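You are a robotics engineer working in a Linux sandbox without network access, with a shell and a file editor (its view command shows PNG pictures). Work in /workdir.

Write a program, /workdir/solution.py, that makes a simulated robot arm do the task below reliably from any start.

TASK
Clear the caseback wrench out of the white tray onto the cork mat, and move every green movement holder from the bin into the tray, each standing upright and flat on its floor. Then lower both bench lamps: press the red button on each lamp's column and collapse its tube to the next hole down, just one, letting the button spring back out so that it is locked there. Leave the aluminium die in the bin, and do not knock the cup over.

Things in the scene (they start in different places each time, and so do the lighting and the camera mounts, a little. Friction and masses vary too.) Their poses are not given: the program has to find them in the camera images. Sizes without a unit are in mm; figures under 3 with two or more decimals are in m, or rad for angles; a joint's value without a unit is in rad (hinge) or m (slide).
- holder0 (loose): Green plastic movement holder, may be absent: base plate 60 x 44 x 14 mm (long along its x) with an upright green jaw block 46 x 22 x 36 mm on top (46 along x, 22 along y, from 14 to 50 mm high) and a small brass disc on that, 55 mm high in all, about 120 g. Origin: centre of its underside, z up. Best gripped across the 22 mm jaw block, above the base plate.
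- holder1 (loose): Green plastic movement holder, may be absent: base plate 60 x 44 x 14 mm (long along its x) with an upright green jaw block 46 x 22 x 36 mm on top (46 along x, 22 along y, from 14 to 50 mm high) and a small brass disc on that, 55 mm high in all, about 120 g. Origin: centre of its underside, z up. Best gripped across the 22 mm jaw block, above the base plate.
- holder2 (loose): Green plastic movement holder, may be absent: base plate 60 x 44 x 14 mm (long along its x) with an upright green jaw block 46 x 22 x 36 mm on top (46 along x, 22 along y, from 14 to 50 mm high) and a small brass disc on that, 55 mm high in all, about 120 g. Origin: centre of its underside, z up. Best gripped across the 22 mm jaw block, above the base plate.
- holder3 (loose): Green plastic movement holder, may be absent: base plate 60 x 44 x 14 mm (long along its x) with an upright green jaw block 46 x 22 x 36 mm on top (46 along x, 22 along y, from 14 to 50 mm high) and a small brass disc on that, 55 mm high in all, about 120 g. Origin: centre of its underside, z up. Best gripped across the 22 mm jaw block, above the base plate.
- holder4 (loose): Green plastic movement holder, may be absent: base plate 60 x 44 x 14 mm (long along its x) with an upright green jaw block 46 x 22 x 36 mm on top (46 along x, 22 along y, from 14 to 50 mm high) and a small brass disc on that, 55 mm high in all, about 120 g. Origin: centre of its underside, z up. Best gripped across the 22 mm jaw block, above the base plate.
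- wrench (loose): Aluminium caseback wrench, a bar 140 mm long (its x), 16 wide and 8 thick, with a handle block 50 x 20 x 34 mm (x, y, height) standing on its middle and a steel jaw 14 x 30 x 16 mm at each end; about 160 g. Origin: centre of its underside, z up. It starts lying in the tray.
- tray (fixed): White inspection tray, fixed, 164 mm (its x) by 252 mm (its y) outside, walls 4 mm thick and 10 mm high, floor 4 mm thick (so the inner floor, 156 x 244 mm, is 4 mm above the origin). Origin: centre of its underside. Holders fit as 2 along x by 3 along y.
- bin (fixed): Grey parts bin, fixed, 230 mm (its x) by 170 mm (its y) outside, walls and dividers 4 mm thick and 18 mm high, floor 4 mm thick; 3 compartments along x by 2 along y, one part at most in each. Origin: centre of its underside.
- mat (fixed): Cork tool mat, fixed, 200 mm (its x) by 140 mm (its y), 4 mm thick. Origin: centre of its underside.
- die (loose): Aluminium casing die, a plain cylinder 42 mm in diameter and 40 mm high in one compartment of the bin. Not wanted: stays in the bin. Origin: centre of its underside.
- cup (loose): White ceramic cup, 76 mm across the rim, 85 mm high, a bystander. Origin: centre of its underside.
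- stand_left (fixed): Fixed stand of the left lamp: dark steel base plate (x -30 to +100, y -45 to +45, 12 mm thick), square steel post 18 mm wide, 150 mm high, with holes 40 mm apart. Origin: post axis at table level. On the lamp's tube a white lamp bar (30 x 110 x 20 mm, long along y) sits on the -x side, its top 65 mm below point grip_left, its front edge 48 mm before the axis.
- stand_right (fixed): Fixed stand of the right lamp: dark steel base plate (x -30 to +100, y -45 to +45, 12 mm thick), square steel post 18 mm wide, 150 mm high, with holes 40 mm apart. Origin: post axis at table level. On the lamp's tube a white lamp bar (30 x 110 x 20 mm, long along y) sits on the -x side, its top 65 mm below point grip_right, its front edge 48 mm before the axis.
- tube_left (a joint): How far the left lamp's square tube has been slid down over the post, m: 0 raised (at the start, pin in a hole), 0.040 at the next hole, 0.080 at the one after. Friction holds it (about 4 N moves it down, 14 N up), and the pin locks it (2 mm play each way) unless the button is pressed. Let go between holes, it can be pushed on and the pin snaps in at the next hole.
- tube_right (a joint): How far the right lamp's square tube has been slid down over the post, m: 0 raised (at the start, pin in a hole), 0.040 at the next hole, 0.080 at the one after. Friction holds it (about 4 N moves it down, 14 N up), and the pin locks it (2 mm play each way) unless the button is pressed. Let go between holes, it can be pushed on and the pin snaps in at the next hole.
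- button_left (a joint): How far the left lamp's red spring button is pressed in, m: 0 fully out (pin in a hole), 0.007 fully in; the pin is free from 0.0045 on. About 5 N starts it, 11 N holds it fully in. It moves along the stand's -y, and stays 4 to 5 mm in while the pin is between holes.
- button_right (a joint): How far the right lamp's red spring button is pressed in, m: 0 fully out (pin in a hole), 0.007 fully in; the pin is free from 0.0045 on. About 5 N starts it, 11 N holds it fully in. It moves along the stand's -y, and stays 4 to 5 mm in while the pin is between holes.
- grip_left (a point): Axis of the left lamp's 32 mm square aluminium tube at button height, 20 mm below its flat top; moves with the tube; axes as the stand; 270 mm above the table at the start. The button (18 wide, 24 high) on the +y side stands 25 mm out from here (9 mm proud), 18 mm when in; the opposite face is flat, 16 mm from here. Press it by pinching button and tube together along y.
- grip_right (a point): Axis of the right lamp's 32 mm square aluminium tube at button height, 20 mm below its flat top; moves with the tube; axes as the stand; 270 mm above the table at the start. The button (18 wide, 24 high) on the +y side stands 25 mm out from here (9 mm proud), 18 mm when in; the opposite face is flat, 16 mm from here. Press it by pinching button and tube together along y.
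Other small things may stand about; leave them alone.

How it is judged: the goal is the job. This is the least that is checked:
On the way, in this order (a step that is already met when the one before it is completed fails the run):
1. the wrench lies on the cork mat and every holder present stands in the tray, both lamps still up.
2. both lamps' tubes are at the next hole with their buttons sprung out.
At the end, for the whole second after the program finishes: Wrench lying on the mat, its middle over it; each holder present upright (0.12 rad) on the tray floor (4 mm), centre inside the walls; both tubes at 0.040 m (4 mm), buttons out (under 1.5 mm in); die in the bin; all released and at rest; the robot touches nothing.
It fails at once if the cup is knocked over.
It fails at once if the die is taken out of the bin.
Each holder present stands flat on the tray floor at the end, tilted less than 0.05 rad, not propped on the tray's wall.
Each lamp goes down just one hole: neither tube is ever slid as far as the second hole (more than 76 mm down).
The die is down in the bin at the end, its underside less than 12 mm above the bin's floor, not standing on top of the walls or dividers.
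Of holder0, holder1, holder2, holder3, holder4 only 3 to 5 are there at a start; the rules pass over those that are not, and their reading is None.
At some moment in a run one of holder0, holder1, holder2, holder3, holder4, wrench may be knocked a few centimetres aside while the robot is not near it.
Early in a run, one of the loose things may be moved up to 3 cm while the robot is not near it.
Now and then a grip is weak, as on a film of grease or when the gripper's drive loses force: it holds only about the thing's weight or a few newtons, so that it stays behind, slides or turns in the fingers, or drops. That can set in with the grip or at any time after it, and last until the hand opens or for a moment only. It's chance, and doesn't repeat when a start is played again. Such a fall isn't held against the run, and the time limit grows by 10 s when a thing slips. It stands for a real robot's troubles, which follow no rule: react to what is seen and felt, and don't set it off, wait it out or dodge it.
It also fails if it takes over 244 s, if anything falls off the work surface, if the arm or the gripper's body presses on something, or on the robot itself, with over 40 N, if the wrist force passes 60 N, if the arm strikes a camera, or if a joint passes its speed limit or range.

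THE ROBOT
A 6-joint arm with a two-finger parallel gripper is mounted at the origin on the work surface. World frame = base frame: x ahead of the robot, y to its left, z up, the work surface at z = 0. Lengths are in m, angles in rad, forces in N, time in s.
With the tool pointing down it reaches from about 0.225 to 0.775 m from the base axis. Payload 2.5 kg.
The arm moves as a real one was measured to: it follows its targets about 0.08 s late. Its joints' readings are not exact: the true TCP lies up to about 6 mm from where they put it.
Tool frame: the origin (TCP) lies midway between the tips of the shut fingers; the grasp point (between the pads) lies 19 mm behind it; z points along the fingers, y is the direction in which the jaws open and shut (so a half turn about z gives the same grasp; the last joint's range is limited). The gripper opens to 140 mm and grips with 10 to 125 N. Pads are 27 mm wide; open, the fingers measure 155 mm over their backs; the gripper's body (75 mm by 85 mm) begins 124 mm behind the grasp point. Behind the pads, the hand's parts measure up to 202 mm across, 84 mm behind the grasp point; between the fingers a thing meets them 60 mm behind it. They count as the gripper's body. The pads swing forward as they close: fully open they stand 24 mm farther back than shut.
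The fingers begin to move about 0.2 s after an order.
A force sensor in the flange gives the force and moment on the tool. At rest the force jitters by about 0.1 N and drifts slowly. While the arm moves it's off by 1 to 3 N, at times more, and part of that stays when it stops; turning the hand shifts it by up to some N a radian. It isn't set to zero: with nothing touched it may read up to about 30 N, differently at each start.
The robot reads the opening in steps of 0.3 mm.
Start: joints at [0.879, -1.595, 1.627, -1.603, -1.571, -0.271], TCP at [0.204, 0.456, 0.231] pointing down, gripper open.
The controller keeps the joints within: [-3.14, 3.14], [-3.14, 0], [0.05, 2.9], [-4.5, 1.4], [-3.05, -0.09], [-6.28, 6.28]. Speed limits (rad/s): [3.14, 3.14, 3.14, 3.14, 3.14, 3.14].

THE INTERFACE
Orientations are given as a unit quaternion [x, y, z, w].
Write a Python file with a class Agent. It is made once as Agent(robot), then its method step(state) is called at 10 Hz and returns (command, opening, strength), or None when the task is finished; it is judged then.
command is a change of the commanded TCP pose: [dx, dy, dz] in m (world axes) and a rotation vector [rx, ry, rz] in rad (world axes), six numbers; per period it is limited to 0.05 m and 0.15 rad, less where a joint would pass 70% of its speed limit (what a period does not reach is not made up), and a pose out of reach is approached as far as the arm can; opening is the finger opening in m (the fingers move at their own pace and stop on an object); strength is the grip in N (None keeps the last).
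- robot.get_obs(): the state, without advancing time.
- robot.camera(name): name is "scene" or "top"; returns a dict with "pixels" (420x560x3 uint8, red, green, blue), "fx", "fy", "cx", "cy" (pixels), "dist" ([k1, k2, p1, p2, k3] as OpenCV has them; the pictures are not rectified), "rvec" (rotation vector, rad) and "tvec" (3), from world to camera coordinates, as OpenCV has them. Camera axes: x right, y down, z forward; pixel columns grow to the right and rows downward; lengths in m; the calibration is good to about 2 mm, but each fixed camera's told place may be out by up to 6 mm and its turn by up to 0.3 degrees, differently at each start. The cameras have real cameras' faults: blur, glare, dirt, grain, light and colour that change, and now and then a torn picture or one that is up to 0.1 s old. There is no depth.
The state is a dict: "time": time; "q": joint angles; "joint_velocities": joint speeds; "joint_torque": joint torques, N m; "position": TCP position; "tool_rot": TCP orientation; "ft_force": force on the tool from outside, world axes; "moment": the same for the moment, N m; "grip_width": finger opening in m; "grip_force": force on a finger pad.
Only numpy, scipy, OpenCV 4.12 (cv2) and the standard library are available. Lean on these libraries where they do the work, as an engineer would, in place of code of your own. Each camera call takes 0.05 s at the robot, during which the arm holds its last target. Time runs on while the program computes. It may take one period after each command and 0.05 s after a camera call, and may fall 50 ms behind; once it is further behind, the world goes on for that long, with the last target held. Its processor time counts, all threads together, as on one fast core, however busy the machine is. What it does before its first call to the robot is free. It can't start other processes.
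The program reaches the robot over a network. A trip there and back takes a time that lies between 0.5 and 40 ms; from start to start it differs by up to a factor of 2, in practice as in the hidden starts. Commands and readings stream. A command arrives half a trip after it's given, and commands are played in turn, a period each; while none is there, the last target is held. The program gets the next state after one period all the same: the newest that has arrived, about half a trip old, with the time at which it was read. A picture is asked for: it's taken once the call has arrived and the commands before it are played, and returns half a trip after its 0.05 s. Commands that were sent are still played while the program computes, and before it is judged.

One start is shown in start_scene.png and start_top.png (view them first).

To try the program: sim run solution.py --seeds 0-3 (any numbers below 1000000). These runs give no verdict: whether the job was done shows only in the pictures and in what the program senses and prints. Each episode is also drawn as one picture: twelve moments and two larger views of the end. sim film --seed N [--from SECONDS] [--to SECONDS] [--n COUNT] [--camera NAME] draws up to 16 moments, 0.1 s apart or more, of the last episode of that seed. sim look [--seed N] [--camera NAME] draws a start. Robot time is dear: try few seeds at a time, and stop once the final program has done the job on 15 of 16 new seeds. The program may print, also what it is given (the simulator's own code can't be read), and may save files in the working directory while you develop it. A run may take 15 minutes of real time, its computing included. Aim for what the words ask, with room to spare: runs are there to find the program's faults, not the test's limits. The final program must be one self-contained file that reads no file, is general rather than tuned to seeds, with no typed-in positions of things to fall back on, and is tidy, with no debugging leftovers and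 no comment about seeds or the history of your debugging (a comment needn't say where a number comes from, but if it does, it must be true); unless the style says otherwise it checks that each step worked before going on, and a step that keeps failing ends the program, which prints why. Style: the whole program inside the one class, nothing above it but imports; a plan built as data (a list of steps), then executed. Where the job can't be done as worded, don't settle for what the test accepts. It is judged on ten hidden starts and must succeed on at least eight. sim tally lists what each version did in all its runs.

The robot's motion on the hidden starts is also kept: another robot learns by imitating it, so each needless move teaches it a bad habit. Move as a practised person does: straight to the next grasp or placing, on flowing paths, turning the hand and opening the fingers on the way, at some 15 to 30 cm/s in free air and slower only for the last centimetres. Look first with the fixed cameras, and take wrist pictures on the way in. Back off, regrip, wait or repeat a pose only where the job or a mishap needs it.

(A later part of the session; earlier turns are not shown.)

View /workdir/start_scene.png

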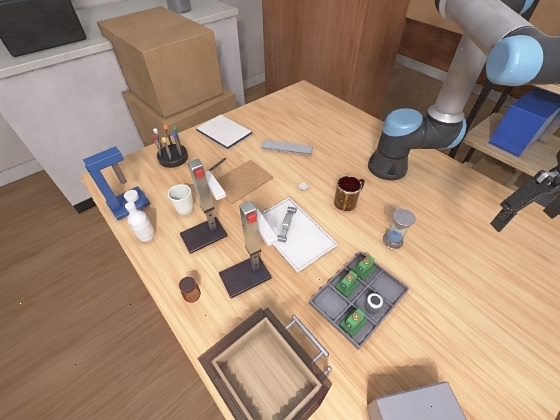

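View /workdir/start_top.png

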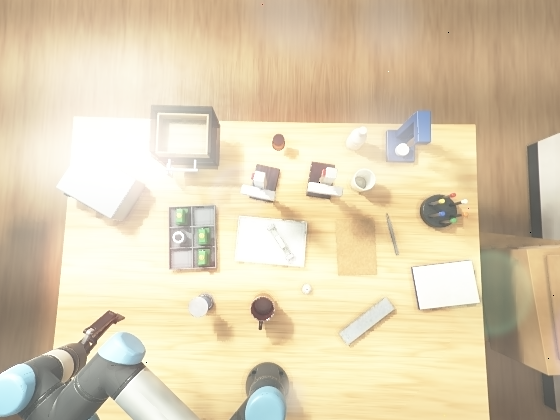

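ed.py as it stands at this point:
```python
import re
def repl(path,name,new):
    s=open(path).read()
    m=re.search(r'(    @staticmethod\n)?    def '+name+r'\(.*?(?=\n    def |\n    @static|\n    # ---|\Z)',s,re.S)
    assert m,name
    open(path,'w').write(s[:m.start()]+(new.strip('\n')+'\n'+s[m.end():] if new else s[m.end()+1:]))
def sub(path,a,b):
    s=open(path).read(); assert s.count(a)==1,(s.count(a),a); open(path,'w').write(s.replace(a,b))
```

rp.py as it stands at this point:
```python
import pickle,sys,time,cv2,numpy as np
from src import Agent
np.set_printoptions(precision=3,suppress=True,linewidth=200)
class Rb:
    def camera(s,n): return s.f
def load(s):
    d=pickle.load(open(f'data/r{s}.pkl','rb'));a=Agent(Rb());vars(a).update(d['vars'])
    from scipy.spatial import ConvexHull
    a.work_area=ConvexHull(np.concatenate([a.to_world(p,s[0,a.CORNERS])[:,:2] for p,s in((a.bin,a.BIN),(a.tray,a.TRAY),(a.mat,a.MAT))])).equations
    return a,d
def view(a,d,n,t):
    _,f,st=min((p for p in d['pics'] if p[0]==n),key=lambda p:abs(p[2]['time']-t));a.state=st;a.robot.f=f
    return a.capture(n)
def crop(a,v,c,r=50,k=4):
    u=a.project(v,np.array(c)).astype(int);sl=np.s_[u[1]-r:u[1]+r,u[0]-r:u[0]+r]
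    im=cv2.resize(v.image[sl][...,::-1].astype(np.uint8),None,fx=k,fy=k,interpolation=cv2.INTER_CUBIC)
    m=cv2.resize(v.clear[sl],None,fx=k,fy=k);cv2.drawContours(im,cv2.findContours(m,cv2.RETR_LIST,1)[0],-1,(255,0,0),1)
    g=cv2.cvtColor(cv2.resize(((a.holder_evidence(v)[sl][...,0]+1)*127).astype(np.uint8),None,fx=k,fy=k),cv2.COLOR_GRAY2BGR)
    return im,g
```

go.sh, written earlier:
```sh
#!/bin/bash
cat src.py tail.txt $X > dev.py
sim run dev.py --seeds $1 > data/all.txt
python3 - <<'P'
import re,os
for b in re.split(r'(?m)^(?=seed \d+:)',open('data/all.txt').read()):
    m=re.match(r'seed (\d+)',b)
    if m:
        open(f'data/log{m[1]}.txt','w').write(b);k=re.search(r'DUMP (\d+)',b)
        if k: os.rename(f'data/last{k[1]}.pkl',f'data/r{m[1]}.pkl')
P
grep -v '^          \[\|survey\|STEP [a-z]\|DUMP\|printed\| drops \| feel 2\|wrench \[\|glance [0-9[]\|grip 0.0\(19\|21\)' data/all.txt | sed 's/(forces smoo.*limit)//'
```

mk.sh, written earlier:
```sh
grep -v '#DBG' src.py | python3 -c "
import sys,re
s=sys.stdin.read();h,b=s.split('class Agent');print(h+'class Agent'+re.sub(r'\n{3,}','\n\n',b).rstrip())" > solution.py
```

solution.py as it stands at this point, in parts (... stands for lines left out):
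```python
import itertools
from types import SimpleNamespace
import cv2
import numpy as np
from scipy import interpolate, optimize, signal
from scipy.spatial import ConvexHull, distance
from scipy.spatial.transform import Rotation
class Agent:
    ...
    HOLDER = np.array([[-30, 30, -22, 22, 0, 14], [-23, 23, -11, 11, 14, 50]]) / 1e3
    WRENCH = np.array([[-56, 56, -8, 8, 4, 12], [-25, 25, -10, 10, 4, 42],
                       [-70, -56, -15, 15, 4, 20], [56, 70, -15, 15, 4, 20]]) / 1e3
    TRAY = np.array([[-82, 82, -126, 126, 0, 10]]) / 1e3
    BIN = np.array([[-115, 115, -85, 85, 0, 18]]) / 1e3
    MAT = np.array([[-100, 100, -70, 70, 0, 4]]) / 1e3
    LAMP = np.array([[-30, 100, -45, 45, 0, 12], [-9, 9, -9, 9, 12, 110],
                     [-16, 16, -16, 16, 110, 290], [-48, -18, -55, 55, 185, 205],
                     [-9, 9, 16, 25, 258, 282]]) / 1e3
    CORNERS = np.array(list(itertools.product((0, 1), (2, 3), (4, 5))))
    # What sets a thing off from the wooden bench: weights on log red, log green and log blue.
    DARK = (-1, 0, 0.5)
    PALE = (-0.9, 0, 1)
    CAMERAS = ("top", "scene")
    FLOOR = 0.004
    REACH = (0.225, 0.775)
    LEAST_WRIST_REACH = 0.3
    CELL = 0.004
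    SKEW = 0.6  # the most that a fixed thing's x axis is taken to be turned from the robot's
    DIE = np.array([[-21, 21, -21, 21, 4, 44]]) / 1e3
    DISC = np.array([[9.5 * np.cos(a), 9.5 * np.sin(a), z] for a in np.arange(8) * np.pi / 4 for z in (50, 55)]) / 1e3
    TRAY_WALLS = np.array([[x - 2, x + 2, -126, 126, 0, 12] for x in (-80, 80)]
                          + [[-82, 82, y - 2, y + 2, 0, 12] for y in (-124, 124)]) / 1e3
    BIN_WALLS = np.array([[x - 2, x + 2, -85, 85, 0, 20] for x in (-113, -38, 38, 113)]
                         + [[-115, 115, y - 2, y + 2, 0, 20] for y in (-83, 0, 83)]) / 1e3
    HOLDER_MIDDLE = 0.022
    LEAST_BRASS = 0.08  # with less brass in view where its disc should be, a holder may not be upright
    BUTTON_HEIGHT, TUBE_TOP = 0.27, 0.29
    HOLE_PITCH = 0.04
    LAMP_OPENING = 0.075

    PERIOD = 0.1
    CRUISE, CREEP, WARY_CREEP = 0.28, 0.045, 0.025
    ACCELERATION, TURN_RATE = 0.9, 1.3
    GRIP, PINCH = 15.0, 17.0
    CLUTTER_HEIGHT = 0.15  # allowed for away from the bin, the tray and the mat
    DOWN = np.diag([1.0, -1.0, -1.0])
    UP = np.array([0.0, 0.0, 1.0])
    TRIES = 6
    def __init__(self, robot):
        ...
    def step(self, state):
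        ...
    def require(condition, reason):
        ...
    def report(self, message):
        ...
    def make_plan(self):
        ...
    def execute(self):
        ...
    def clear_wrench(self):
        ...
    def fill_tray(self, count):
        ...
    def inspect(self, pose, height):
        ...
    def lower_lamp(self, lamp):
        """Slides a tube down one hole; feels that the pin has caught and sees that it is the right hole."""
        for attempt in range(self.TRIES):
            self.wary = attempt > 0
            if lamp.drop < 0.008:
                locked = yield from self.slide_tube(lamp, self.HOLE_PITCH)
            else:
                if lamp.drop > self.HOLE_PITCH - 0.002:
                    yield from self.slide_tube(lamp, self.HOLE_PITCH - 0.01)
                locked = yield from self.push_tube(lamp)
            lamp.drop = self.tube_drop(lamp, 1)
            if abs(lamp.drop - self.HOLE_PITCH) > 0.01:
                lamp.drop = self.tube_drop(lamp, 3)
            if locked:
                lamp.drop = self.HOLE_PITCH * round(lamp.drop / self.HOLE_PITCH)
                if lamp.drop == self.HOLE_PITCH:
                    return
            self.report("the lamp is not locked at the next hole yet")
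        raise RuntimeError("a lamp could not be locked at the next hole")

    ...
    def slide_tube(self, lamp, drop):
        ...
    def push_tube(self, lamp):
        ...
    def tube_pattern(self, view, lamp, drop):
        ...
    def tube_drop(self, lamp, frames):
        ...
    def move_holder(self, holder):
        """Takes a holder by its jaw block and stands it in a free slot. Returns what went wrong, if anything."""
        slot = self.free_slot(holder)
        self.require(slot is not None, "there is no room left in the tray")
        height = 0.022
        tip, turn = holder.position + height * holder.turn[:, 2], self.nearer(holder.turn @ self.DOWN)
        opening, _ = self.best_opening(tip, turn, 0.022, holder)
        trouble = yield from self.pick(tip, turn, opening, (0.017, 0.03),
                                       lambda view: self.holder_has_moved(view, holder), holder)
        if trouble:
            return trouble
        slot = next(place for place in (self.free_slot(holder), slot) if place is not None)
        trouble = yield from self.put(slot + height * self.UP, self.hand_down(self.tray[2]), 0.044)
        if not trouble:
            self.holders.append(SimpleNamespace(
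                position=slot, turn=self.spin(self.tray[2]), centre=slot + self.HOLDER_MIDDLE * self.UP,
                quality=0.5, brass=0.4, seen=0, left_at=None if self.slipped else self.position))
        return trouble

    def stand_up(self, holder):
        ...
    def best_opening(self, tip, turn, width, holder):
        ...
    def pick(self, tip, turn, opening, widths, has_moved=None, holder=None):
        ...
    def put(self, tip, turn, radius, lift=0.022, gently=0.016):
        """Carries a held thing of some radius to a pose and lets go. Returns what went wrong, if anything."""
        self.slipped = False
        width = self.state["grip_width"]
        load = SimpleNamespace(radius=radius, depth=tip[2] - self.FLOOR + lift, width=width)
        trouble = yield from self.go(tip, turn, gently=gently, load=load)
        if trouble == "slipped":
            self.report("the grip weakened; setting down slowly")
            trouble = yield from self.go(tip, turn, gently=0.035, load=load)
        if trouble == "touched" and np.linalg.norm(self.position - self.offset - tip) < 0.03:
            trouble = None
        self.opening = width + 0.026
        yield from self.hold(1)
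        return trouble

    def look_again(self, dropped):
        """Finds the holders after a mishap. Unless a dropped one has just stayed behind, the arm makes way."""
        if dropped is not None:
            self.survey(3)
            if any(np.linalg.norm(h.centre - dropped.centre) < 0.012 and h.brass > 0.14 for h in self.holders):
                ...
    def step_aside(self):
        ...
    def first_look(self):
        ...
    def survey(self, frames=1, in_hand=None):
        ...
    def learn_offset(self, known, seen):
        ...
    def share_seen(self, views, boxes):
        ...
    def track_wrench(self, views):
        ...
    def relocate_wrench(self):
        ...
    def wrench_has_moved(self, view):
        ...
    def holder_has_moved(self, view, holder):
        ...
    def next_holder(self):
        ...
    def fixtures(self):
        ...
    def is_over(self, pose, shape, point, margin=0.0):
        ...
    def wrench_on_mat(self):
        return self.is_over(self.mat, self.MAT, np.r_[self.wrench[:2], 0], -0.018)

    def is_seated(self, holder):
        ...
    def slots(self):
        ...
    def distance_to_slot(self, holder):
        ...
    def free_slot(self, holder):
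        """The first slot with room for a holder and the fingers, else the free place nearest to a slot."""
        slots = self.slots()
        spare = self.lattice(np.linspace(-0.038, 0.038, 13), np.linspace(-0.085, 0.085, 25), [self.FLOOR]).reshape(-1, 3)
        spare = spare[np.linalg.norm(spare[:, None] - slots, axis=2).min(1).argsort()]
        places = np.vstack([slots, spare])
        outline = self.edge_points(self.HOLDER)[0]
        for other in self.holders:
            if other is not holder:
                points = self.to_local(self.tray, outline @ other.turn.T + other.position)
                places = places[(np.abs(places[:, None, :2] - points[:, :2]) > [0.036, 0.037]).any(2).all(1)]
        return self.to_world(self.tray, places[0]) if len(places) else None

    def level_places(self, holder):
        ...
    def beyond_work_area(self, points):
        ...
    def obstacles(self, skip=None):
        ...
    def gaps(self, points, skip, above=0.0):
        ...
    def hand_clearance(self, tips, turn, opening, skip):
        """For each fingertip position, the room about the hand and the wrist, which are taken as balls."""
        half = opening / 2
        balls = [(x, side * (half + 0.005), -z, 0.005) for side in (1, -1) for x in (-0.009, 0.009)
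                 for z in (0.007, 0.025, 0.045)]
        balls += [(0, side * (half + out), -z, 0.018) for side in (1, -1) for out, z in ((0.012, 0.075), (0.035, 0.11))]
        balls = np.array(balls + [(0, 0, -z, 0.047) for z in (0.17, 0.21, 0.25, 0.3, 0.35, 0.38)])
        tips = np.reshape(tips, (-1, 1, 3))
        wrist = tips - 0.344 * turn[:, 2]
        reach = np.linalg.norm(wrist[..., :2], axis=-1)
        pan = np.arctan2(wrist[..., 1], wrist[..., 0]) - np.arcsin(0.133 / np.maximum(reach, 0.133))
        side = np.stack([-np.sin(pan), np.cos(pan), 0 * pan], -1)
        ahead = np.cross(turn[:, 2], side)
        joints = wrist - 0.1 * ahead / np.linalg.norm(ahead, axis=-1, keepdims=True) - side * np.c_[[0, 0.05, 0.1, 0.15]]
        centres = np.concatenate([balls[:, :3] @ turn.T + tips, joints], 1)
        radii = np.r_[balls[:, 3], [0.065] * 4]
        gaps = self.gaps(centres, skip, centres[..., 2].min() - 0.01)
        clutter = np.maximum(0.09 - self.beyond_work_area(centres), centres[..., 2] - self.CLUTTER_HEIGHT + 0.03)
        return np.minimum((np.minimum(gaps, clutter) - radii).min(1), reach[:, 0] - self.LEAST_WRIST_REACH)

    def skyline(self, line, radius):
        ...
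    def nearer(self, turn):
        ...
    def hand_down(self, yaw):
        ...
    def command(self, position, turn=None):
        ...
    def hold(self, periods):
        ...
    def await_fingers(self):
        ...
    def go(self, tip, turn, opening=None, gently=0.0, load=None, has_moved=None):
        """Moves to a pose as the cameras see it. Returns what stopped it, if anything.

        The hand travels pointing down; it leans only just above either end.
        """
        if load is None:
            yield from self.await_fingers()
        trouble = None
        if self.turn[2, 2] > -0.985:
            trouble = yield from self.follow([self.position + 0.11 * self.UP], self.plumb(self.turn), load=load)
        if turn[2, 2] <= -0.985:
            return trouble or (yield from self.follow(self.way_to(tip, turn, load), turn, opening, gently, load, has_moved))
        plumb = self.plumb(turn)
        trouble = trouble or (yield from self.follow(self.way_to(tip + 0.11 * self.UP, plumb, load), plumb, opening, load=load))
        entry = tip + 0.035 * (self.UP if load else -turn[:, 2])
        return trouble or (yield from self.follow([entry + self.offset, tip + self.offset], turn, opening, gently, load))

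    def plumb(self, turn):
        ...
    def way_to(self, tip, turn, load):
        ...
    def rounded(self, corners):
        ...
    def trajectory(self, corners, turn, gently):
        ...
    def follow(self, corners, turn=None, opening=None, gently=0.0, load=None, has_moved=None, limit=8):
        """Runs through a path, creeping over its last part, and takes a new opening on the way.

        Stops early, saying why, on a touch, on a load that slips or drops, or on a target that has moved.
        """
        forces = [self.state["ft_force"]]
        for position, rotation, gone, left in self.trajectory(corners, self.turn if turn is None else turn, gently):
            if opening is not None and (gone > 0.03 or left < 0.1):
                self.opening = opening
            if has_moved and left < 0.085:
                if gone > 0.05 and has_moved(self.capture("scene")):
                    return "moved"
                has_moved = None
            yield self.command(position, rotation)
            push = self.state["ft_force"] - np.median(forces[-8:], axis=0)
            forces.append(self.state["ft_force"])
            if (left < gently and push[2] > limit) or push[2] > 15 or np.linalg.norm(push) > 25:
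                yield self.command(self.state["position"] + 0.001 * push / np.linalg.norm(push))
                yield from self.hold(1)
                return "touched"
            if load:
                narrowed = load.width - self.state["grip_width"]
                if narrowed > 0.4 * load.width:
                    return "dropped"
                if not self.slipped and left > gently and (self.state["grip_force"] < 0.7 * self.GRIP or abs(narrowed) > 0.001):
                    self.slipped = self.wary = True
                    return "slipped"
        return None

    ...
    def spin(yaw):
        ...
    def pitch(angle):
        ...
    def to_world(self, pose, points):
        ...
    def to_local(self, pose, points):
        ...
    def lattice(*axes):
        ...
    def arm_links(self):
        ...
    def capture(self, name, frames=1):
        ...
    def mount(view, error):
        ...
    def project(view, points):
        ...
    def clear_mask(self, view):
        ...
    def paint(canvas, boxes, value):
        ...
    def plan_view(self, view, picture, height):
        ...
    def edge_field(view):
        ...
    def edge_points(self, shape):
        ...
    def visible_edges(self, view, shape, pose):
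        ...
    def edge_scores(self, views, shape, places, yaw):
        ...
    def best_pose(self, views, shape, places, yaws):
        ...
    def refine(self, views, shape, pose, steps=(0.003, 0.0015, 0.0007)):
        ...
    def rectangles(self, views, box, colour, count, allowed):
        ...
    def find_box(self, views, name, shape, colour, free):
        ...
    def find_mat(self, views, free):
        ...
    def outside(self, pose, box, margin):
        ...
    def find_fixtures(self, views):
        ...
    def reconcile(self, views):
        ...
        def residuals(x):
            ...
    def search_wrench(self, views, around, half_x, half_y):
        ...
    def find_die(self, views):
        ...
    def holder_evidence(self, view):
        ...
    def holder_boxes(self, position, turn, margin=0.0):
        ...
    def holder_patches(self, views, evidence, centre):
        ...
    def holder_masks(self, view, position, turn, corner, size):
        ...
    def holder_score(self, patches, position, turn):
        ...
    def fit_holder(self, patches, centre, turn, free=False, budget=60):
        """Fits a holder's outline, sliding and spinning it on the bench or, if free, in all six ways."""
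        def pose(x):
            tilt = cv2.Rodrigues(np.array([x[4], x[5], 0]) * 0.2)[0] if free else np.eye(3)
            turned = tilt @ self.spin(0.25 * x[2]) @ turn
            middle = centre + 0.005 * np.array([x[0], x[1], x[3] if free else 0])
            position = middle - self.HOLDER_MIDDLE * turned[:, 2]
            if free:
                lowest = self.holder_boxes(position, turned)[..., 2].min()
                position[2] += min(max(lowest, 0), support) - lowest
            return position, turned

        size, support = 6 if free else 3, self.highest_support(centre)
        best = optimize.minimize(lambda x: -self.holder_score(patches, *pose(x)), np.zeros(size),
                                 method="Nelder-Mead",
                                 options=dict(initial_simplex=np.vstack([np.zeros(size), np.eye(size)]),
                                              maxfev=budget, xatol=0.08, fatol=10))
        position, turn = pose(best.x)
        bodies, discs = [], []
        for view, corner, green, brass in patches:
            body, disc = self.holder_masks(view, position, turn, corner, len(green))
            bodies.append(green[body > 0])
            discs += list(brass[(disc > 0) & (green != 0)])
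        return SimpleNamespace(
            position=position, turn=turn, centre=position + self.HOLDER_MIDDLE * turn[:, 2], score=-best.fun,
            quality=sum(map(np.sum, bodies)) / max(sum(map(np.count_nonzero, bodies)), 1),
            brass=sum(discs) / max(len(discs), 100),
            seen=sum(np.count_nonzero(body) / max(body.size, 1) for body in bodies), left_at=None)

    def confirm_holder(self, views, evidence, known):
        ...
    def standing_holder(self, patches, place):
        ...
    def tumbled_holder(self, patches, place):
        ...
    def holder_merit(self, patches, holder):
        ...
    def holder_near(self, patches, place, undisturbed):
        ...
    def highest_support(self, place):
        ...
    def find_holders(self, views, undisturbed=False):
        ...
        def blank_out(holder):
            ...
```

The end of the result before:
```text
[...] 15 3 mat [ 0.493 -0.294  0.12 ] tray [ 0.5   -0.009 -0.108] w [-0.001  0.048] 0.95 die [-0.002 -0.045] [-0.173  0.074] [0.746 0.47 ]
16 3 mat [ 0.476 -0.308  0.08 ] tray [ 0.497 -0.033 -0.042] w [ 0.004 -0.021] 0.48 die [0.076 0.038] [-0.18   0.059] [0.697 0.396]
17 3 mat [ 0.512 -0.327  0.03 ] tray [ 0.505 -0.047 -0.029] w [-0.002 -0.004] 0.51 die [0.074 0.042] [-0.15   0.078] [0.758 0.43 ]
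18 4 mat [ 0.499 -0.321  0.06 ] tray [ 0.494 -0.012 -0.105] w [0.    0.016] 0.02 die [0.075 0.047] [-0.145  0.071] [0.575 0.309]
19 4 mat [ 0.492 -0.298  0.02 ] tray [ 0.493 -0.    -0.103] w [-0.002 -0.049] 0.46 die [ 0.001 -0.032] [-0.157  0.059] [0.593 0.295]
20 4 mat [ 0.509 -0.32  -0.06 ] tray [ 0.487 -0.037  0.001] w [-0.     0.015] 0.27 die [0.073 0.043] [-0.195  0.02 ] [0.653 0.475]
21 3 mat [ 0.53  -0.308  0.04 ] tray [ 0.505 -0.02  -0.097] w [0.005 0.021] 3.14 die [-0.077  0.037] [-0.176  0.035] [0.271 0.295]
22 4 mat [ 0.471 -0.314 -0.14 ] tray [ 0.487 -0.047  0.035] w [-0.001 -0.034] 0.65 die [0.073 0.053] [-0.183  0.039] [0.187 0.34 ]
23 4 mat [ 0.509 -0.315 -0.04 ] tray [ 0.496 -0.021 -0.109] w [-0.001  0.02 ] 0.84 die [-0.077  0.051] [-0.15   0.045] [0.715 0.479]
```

```bash
cd /workdir; cat > e16.py <<'E'
from ed import *
P='src.py'
sub(P,'''            if abs(lamp.drop - self.HOLE_PITCH) > 0.01:''','''            if abs(lamp.drop - self.HOLE_PITCH) > 0.0055:''')
sub(P,'''            if locked:
                lamp.drop = self.HOLE_PITCH * round(lamp.drop / self.HOLE_PITCH)
                if lamp.drop == self.HOLE_PITCH:
                    return
''','''            if locked and abs(lamp.drop - self.HOLE_PITCH) < 0.0055:
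                return
''')
sub(P,'''        return self.is_over(self.mat, self.MAT, np.r_[self.wrench[:2], 0], -0.018)''','''        """Whether the wrench's middle is well inside the mat and neither end sticks out far."""
        return all(self.is_over(self.mat, self.MAT, self.to_world(self.wrench, [x, 0, 0]), margin)
                   for x, margin in ((0, -0.016), (-0.06, 0.012), (0.06, 0.012)))''')
s=open(P).read()
i=s.index('    # What sets a thing off'); j=s.index('    DIE = '); k=s.index('    HOLDER_MIDDLE')
s=s[:i]+s[j:k]+'\n'+s[i:j]+s[k:]
open(P,'w').write(s)
sub(P,"        joints = wrist - 0.1 * ahead / np.linalg.norm(ahead, axis=-1, keepdims=True) - side","        ahead /= np.linalg.norm(ahead, axis=-1, keepdims=True)\n        joints = wrist - 0.1 * ahead - side")
sub(P,"np.linspace(-0.085, 0.085, 25), [self.FLOOR]).reshape","np.linspace(-0.085, 0.085, 25),\n                             [self.FLOOR]).reshape")
sub(P,'''        trouble = None
        if self.turn[2, 2] > -0.985:
            trouble = yield from self.follow([self.position + 0.11 * self.UP], self.plumb(self.turn), load=load)
        if turn[2, 2] <= -0.985:
            return trouble or (yield from self.follow(self.way_to(tip, turn, load), turn, opening, gently, load, has_moved))
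        plumb = self.plumb(turn)
        trouble = trouble or (yield from self.follow(self.way_to(tip + 0.11 * self.UP, plumb, load), plumb, opening, load=load))
        entry = tip + 0.035 * (self.UP if load else -turn[:, 2])
        return trouble or (yield from self.follow([entry + self.offset, tip + self.offset], turn, opening, gently, load))
''','''        rise = 0.11 * self.UP
        if self.turn[2, 2] > -0.985:
            if trouble := (yield from self.follow([self.position + rise], self.plumb(self.turn), load=load)):
                return trouble
        if turn[2, 2] <= -0.985:
            return (yield from self.follow(self.way_to(tip, turn, load), turn, opening, gently, load, has_moved))
        plumb = self.plumb(turn)
        if trouble := (yield from self.follow(self.way_to(tip + rise, plumb, load), plumb, opening, load=load)):
            return trouble
        entry = tip + 0.035 * (self.UP if load else -turn[:, 2])
        return (yield from self.follow([entry + self.offset, tip + self.offset], turn, opening, gently, load))
''')
sub(P,'''                if not self.slipped and left > gently and (self.state["grip_force"] < 0.7 * self.GRIP or abs(narrowed) > 0.001):''','''                weakened = self.state["grip_force"] < 0.7 * self.GRIP or abs(narrowed) > 0.001
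                if weakened and not self.slipped and left > gently:''')
sub(P,'''"""Fits a holder's outline, sliding and spinning it on the bench or, if free, in all six ways."""''','''"""Fits a holder's outline, sliding and spinning it on the bench or, if free, in all six ways.

        Of the result, quality is how green the outline is (-1 to 1), brass how brassy the disc is (0 to 1),
        and seen how much of it is in sight, summed over the views.
        """''')
E
python3 e16.py; sh mk.sh; awk 'length>120' solution.py; grep -n 'log(\|DBG\|seed' solution.py | grep -v 'np.log'; sim run solution.py --seeds 1000-1007 | sed 's/(forces smoo.*limit)//' | tee f1.txt
```

```text
seed 1000: stopped at 45.53 s: the force at the wrist passed 60 N (45.53 s, 1.93 s of it while the program computed)
  peaks : {'wrist_N': 64.44, 'joint_speed': 0.27}
  printed:
    16.1 s: holder moved
    23.6 s: holder moved
    23.6 s: holder missing
    33.6 s: the grip weakened; setting down slowly
    34.0 s: holder dropped
seed 1001: ran (37.29 s, 0.72 s of it while the program computed)
  peaks : {'wrist_N': 11.02, 'joint_speed': 0.34}
  printed:
    Done: wrench on the mat, 3 holders in the tray, both lamps locked one hole down.
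seed 1002: ran (38.09 s, 0.64 s of it while the program computed)
  peaks : {'wrist_N': 29.15, 'joint_speed': 0.33}
  printed:
    Done: wrench on the mat, 3 holders in the tray, both lamps locked one hole down.
seed 1003: ran (43.25 s, 1.22 s of it while the program computed)
  peaks : {'wrist_N': 21.8, 'joint_speed': 0.36}
  printed:
    Done: wrench on the mat, 4 holders in the tray, both lamps locked one hole down.
seed 1004: ran (45.22 s, 0.86 s of it while the program computed)
  peaks : {'wrist_N': 28.64, 'joint_speed': 0.37}
  printed:
    17.6 s: the grip weakened; setting down slowly
    18.1 s: holder dropped
    Done: wrench on the mat, 3 holders in the tray, both lamps locked one hole down.
seed 1005: ran (42.23 s, 0.7 s of it while the program computed)
  peaks : {'wrist_N': 14.1, 'joint_speed': 0.34}
  printed:
    Done: wrench on the mat, 4 holders in the tray, both lamps locked one hole down.
seed 1006: ran (43.65 s, 1.18 s of it while the program computed)
  peaks : {'wrist_N': 23.81, 'joint_speed': 0.35}
  printed:
    16.8 s: the grip weakened; setting down slowly
    Done: wrench on the mat, 4 holders in the tray, both lamps locked one hole down.
seed 1007: stopped at 17.09 s: the arm or the gripper's body pressed on something with over 40 N (17.09 s, 1.71 s of it while the program computed)
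  peaks : {'wrist_N': 32.64, 'joint_speed': 0.51}
  printed:
    12.9 s: holder touched
seed 1000 drawn, picture: /workdir/pics/film_54_1000.png
seed 1001 drawn, picture: /workdir/pics/film_54_1001.png
seed 1002 drawn, picture: /workdir/pics/film_54_1002.png
seed 1003 drawn, picture: /workdir/pics/film_54_1003.png
seed 1004 drawn, picture: /workdir/pics/film_54_1004.png
seed 1005 drawn, picture: /workdir/pics/film_54_1005.png
seed 1006 drawn, picture: /workdir/pics/film_54_1006.png
seed 1007 drawn, picture: /workdir/pics/film_54_1007.png
8 run
```

```bash
cd /workdir; sim film --seed 1000 --from 43.9 --to 45.5 --n 6 --camera scene; sim film --seed 1007 --from 7 --to 17 --n 12 --camera scene; cp $(ls -t pics/part*_1000.png | head -1) pics/a.png; cp $(ls -t pics/part*_1007.png | head -1) pics/b.png
```

View /workdir/pics/film_54_1000.png

View /workdir/pics/film_54_1007.png

```text
picture: /workdir/pics/part_2_1000.png
picture: /workdir/pics/part_3_1007.png
```

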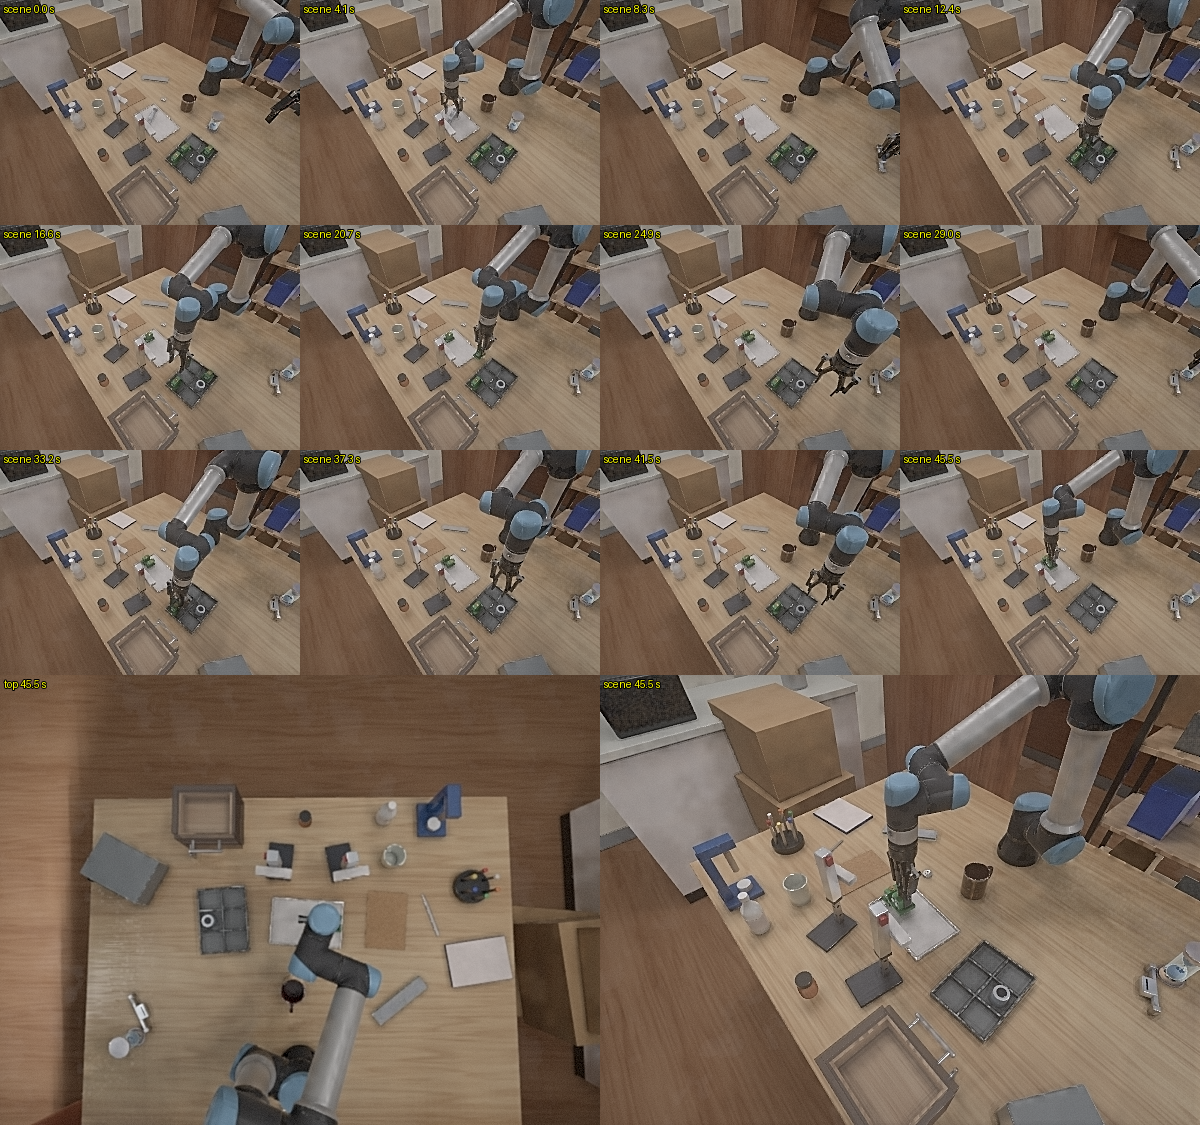

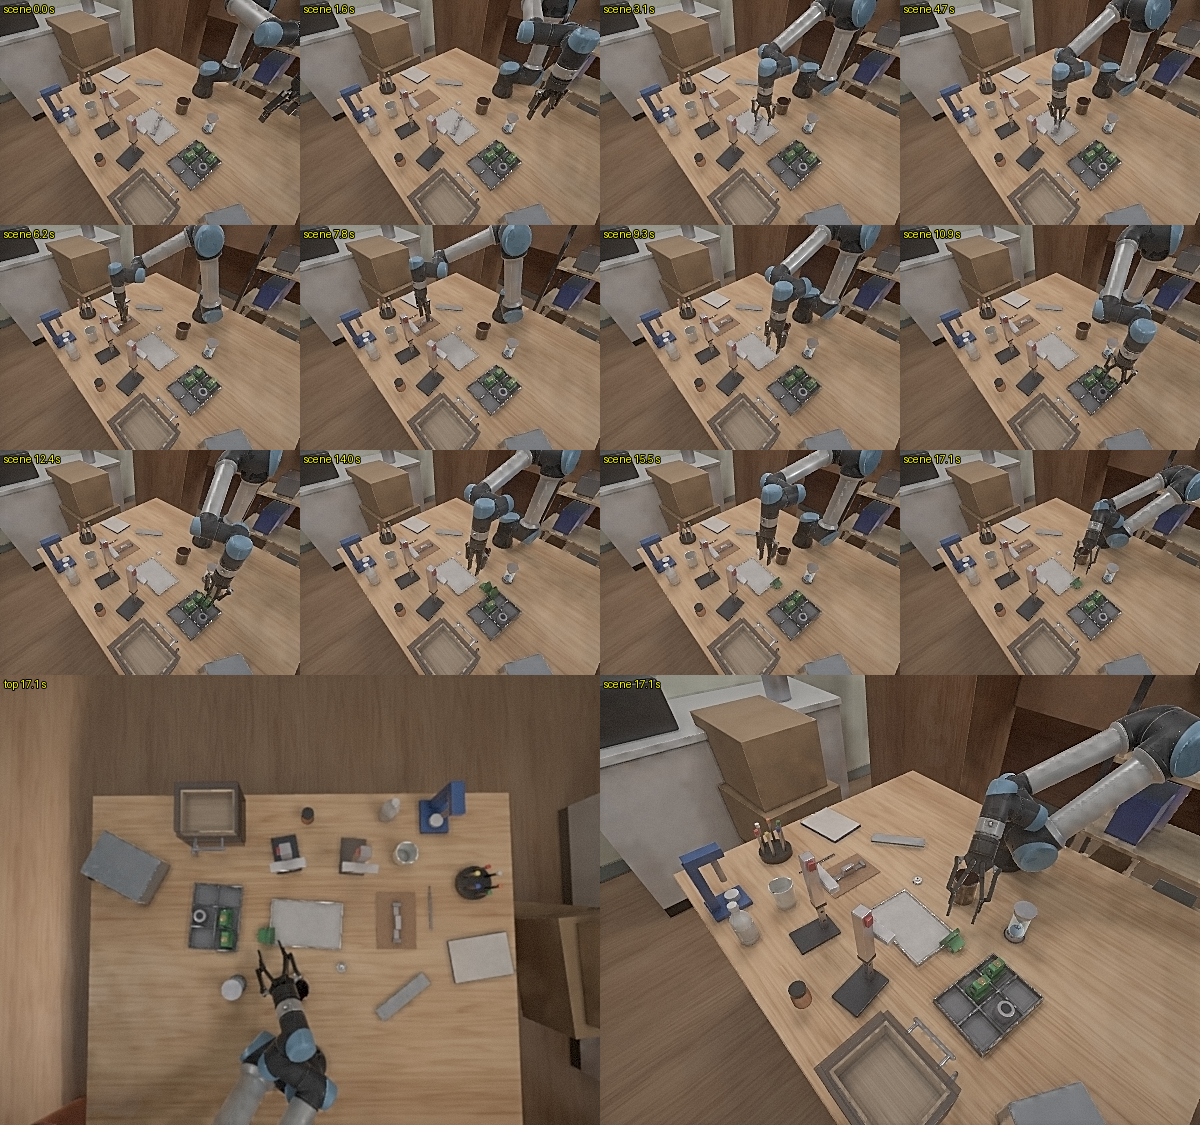

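```bash
cd /workdir; cat > xd.py <<'E'

_B=Agent
class Agent(_B):
    def execute(s):
        for c in _B.execute(s):
            if s.state['time']>TEND: return
            yield c
E
(cat xd.py; echo TEND=25) > xa.py; X=xa.py ./go.sh 1000 >/dev/null; (cat xd.py; echo TEND=9) > xa.py; X=xa.py ./go.sh 1007 > /dev/null; cat data/log1000.txt data/log1007.txt
cat > t8.py <<'E'
from rp import *
r=[]
for s,t in((1000,0),(1000,19),(1007,7)):
    a,d=load(s);V=[view(a,d,n,t) for n in a.CAMERAS];print(a.mat)
    r.append(np.hstack([v.image[...,::-1] for v in V]+[np.dstack([a.holder_evidence(v)[:,100:500,0]*127+127]*3) for v in V]))
cv2.imwrite('pics/g.png',np.vstack(r).astype(np.uint8))
for s in(1000,1007):
    a,d=load(s);pickle.dump(dict(st=d['pics'][0][2],top=[p[1] for p in d['pics'][:3]],scene=[p[1] for p in d['pics'][3:6]]),open(f'data/s{s}.pkl','wb'))
E
python3 t8.py
```

View /workdir/pics/g.png

```text
seed 1000: ran (26.4 s, 0.93 s of it while the program computed)
  peaks (forces smoothed over 0.04 s; joint_speed as a share of its limit): {'wrist_N': 34.94, 'joint_speed': 0.22}
  printed:
    0.0 STEP clear_wrench
    2.7 glance 0.1821 0.2132
    4.5 grip 0.0195 15.3861 0.07
    7.8 touched [-0.417  -8.7546 24.3734] 0.0022
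    8.1 survey 
          [-90. 328.   4.] yaw 0.12 up 1.00 q 0.44 br 0.38 seen 2.0 False 
          [ -1. 247.   4.] yaw 0.19 up 1.00 q 0.41 br 0.27 seen 2.0 False 
          [ 72. 256.   4.] yaw 0.08 up 1.00 q 0.37 br 0.32 seen 2.0 False
    8.1 STEP fill_tray
    10.3 glance [-0.0009 -0.0006  0.    ] 0.2151 1.0
    11.6 survey 
          [ 72. 255.   4.] yaw 0.12 up 1.00 q 0.49 br 0.29 seen 1.6 False 
          [-90. 328.   4.] yaw 0.12 up 1.00 q 0.44 br 0.38 seen 2.0 False
    11.6 wrench [0.1787 0.5737 0.56  ] [0.1687 0.5757 0.7029] 0.0847
    11.6 wrench search [0.193  0.5414 0.5257] 0.1896
    12.1 grip 0.0214 16.2133 0.066
    14.2 survey 
          [  0. -72.   4.] yaw 0.00 up 1.00 q 0.50 br 0.40 seen 0.0 True 
          [-90. 328.   4.] yaw 0.12 up 1.00 q 0.43 br 0.46 seen 2.0 False 
          [ 72. 256.   4.] yaw 0.12 up 1.00 q 0.35 br 0.37 seen 2.0 False
    14.2 STEP fill_tray
    16.0 glance [-0.0256 -0.014   0.    ] -0.5161 1.0
    16.0 survey 
          [-91. 329.   4.] yaw 0.22 up 1.00 q 0.33 br 0.47 seen 1.9 False
    16.0 moved
    16.0 s: holder moved
    16.8 glance [-0.0022 -0.0024  0.    ] 0.1525 0.7398
    18.7 near [0.596 0.22  0.022] 2521.6676 0.3422 2.0 2610.1378 [-0.0465 -0.0396  0.9981] 0.0083
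    18.7 survey 
          [ 72. 256.   4.] yaw 0.16 up 1.00 q 0.34 br 0.32 seen 2.0 False
    18.7 wrench [0.193  0.5414 0.5257] [0.193  0.5414 0.5257] 0.1942
    19.8 grip 0.0217 7.1252 0.066
    20.7 grip 0.0214 16.326 0.066
    22.7 touched [-1.0492 18.8421  8.1736] 0.014
    23.0 survey 
          [ 72. 256.   4.] yaw 0.09 up 1.00 q 0.31 br 0.33 seen 2.0 False 
          [  0. -72.   4.] yaw 0.00 up 1.00 q 0.50 br 0.40 seen 0.0 True
    24.6 glance [-0.0215 -0.0137  0.    ] -0.5646 1.0
    24.6 survey
    24.6 moved
    24.6 s: holder moved
    24.6 s: holder missing
    24.6 LOOK AGAIN
    24.6 ASIDE
    DUMP 452337.0
seed 1000 drawn, picture: /workdir/pics/film_55_1000.png
1 run
seed 1007: ran (10.33 s, 1.07 s of it while the program computed)
  peaks (forces smoothed over 0.04 s; joint_speed as a share of its limit): {'wrist_N': 32.49, 'joint_speed': 0.21}
  printed:
    0.0 STEP clear_wrench
    2.9 glance 0.1502 0.1177
    4.7 grip 0.0192 16.4152 0.07
    6.7 touched [-8.3135 11.6514 33.6842] 0.0021
    7.0 near [0.508 0.268 0.022] -393.5897 -0.1335 2.0 -236.7487 [-0.1926 -0.0713  0.9787] 0.0227
    7.0 survey 
          [-69. 360.   4.] yaw 0.07 up 1.00 q 0.31 br 0.43 seen 2.0 False
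    7.0 STEP fill_tray
    DUMP 874137.0
seed 1007 drawn, picture: /workdir/pics/film_56_1007.png
1 run
[0.178 0.574 0.56 ]
[0.178 0.574 0.56 ]
[ 0.489 -0.331 -0.   ]
```

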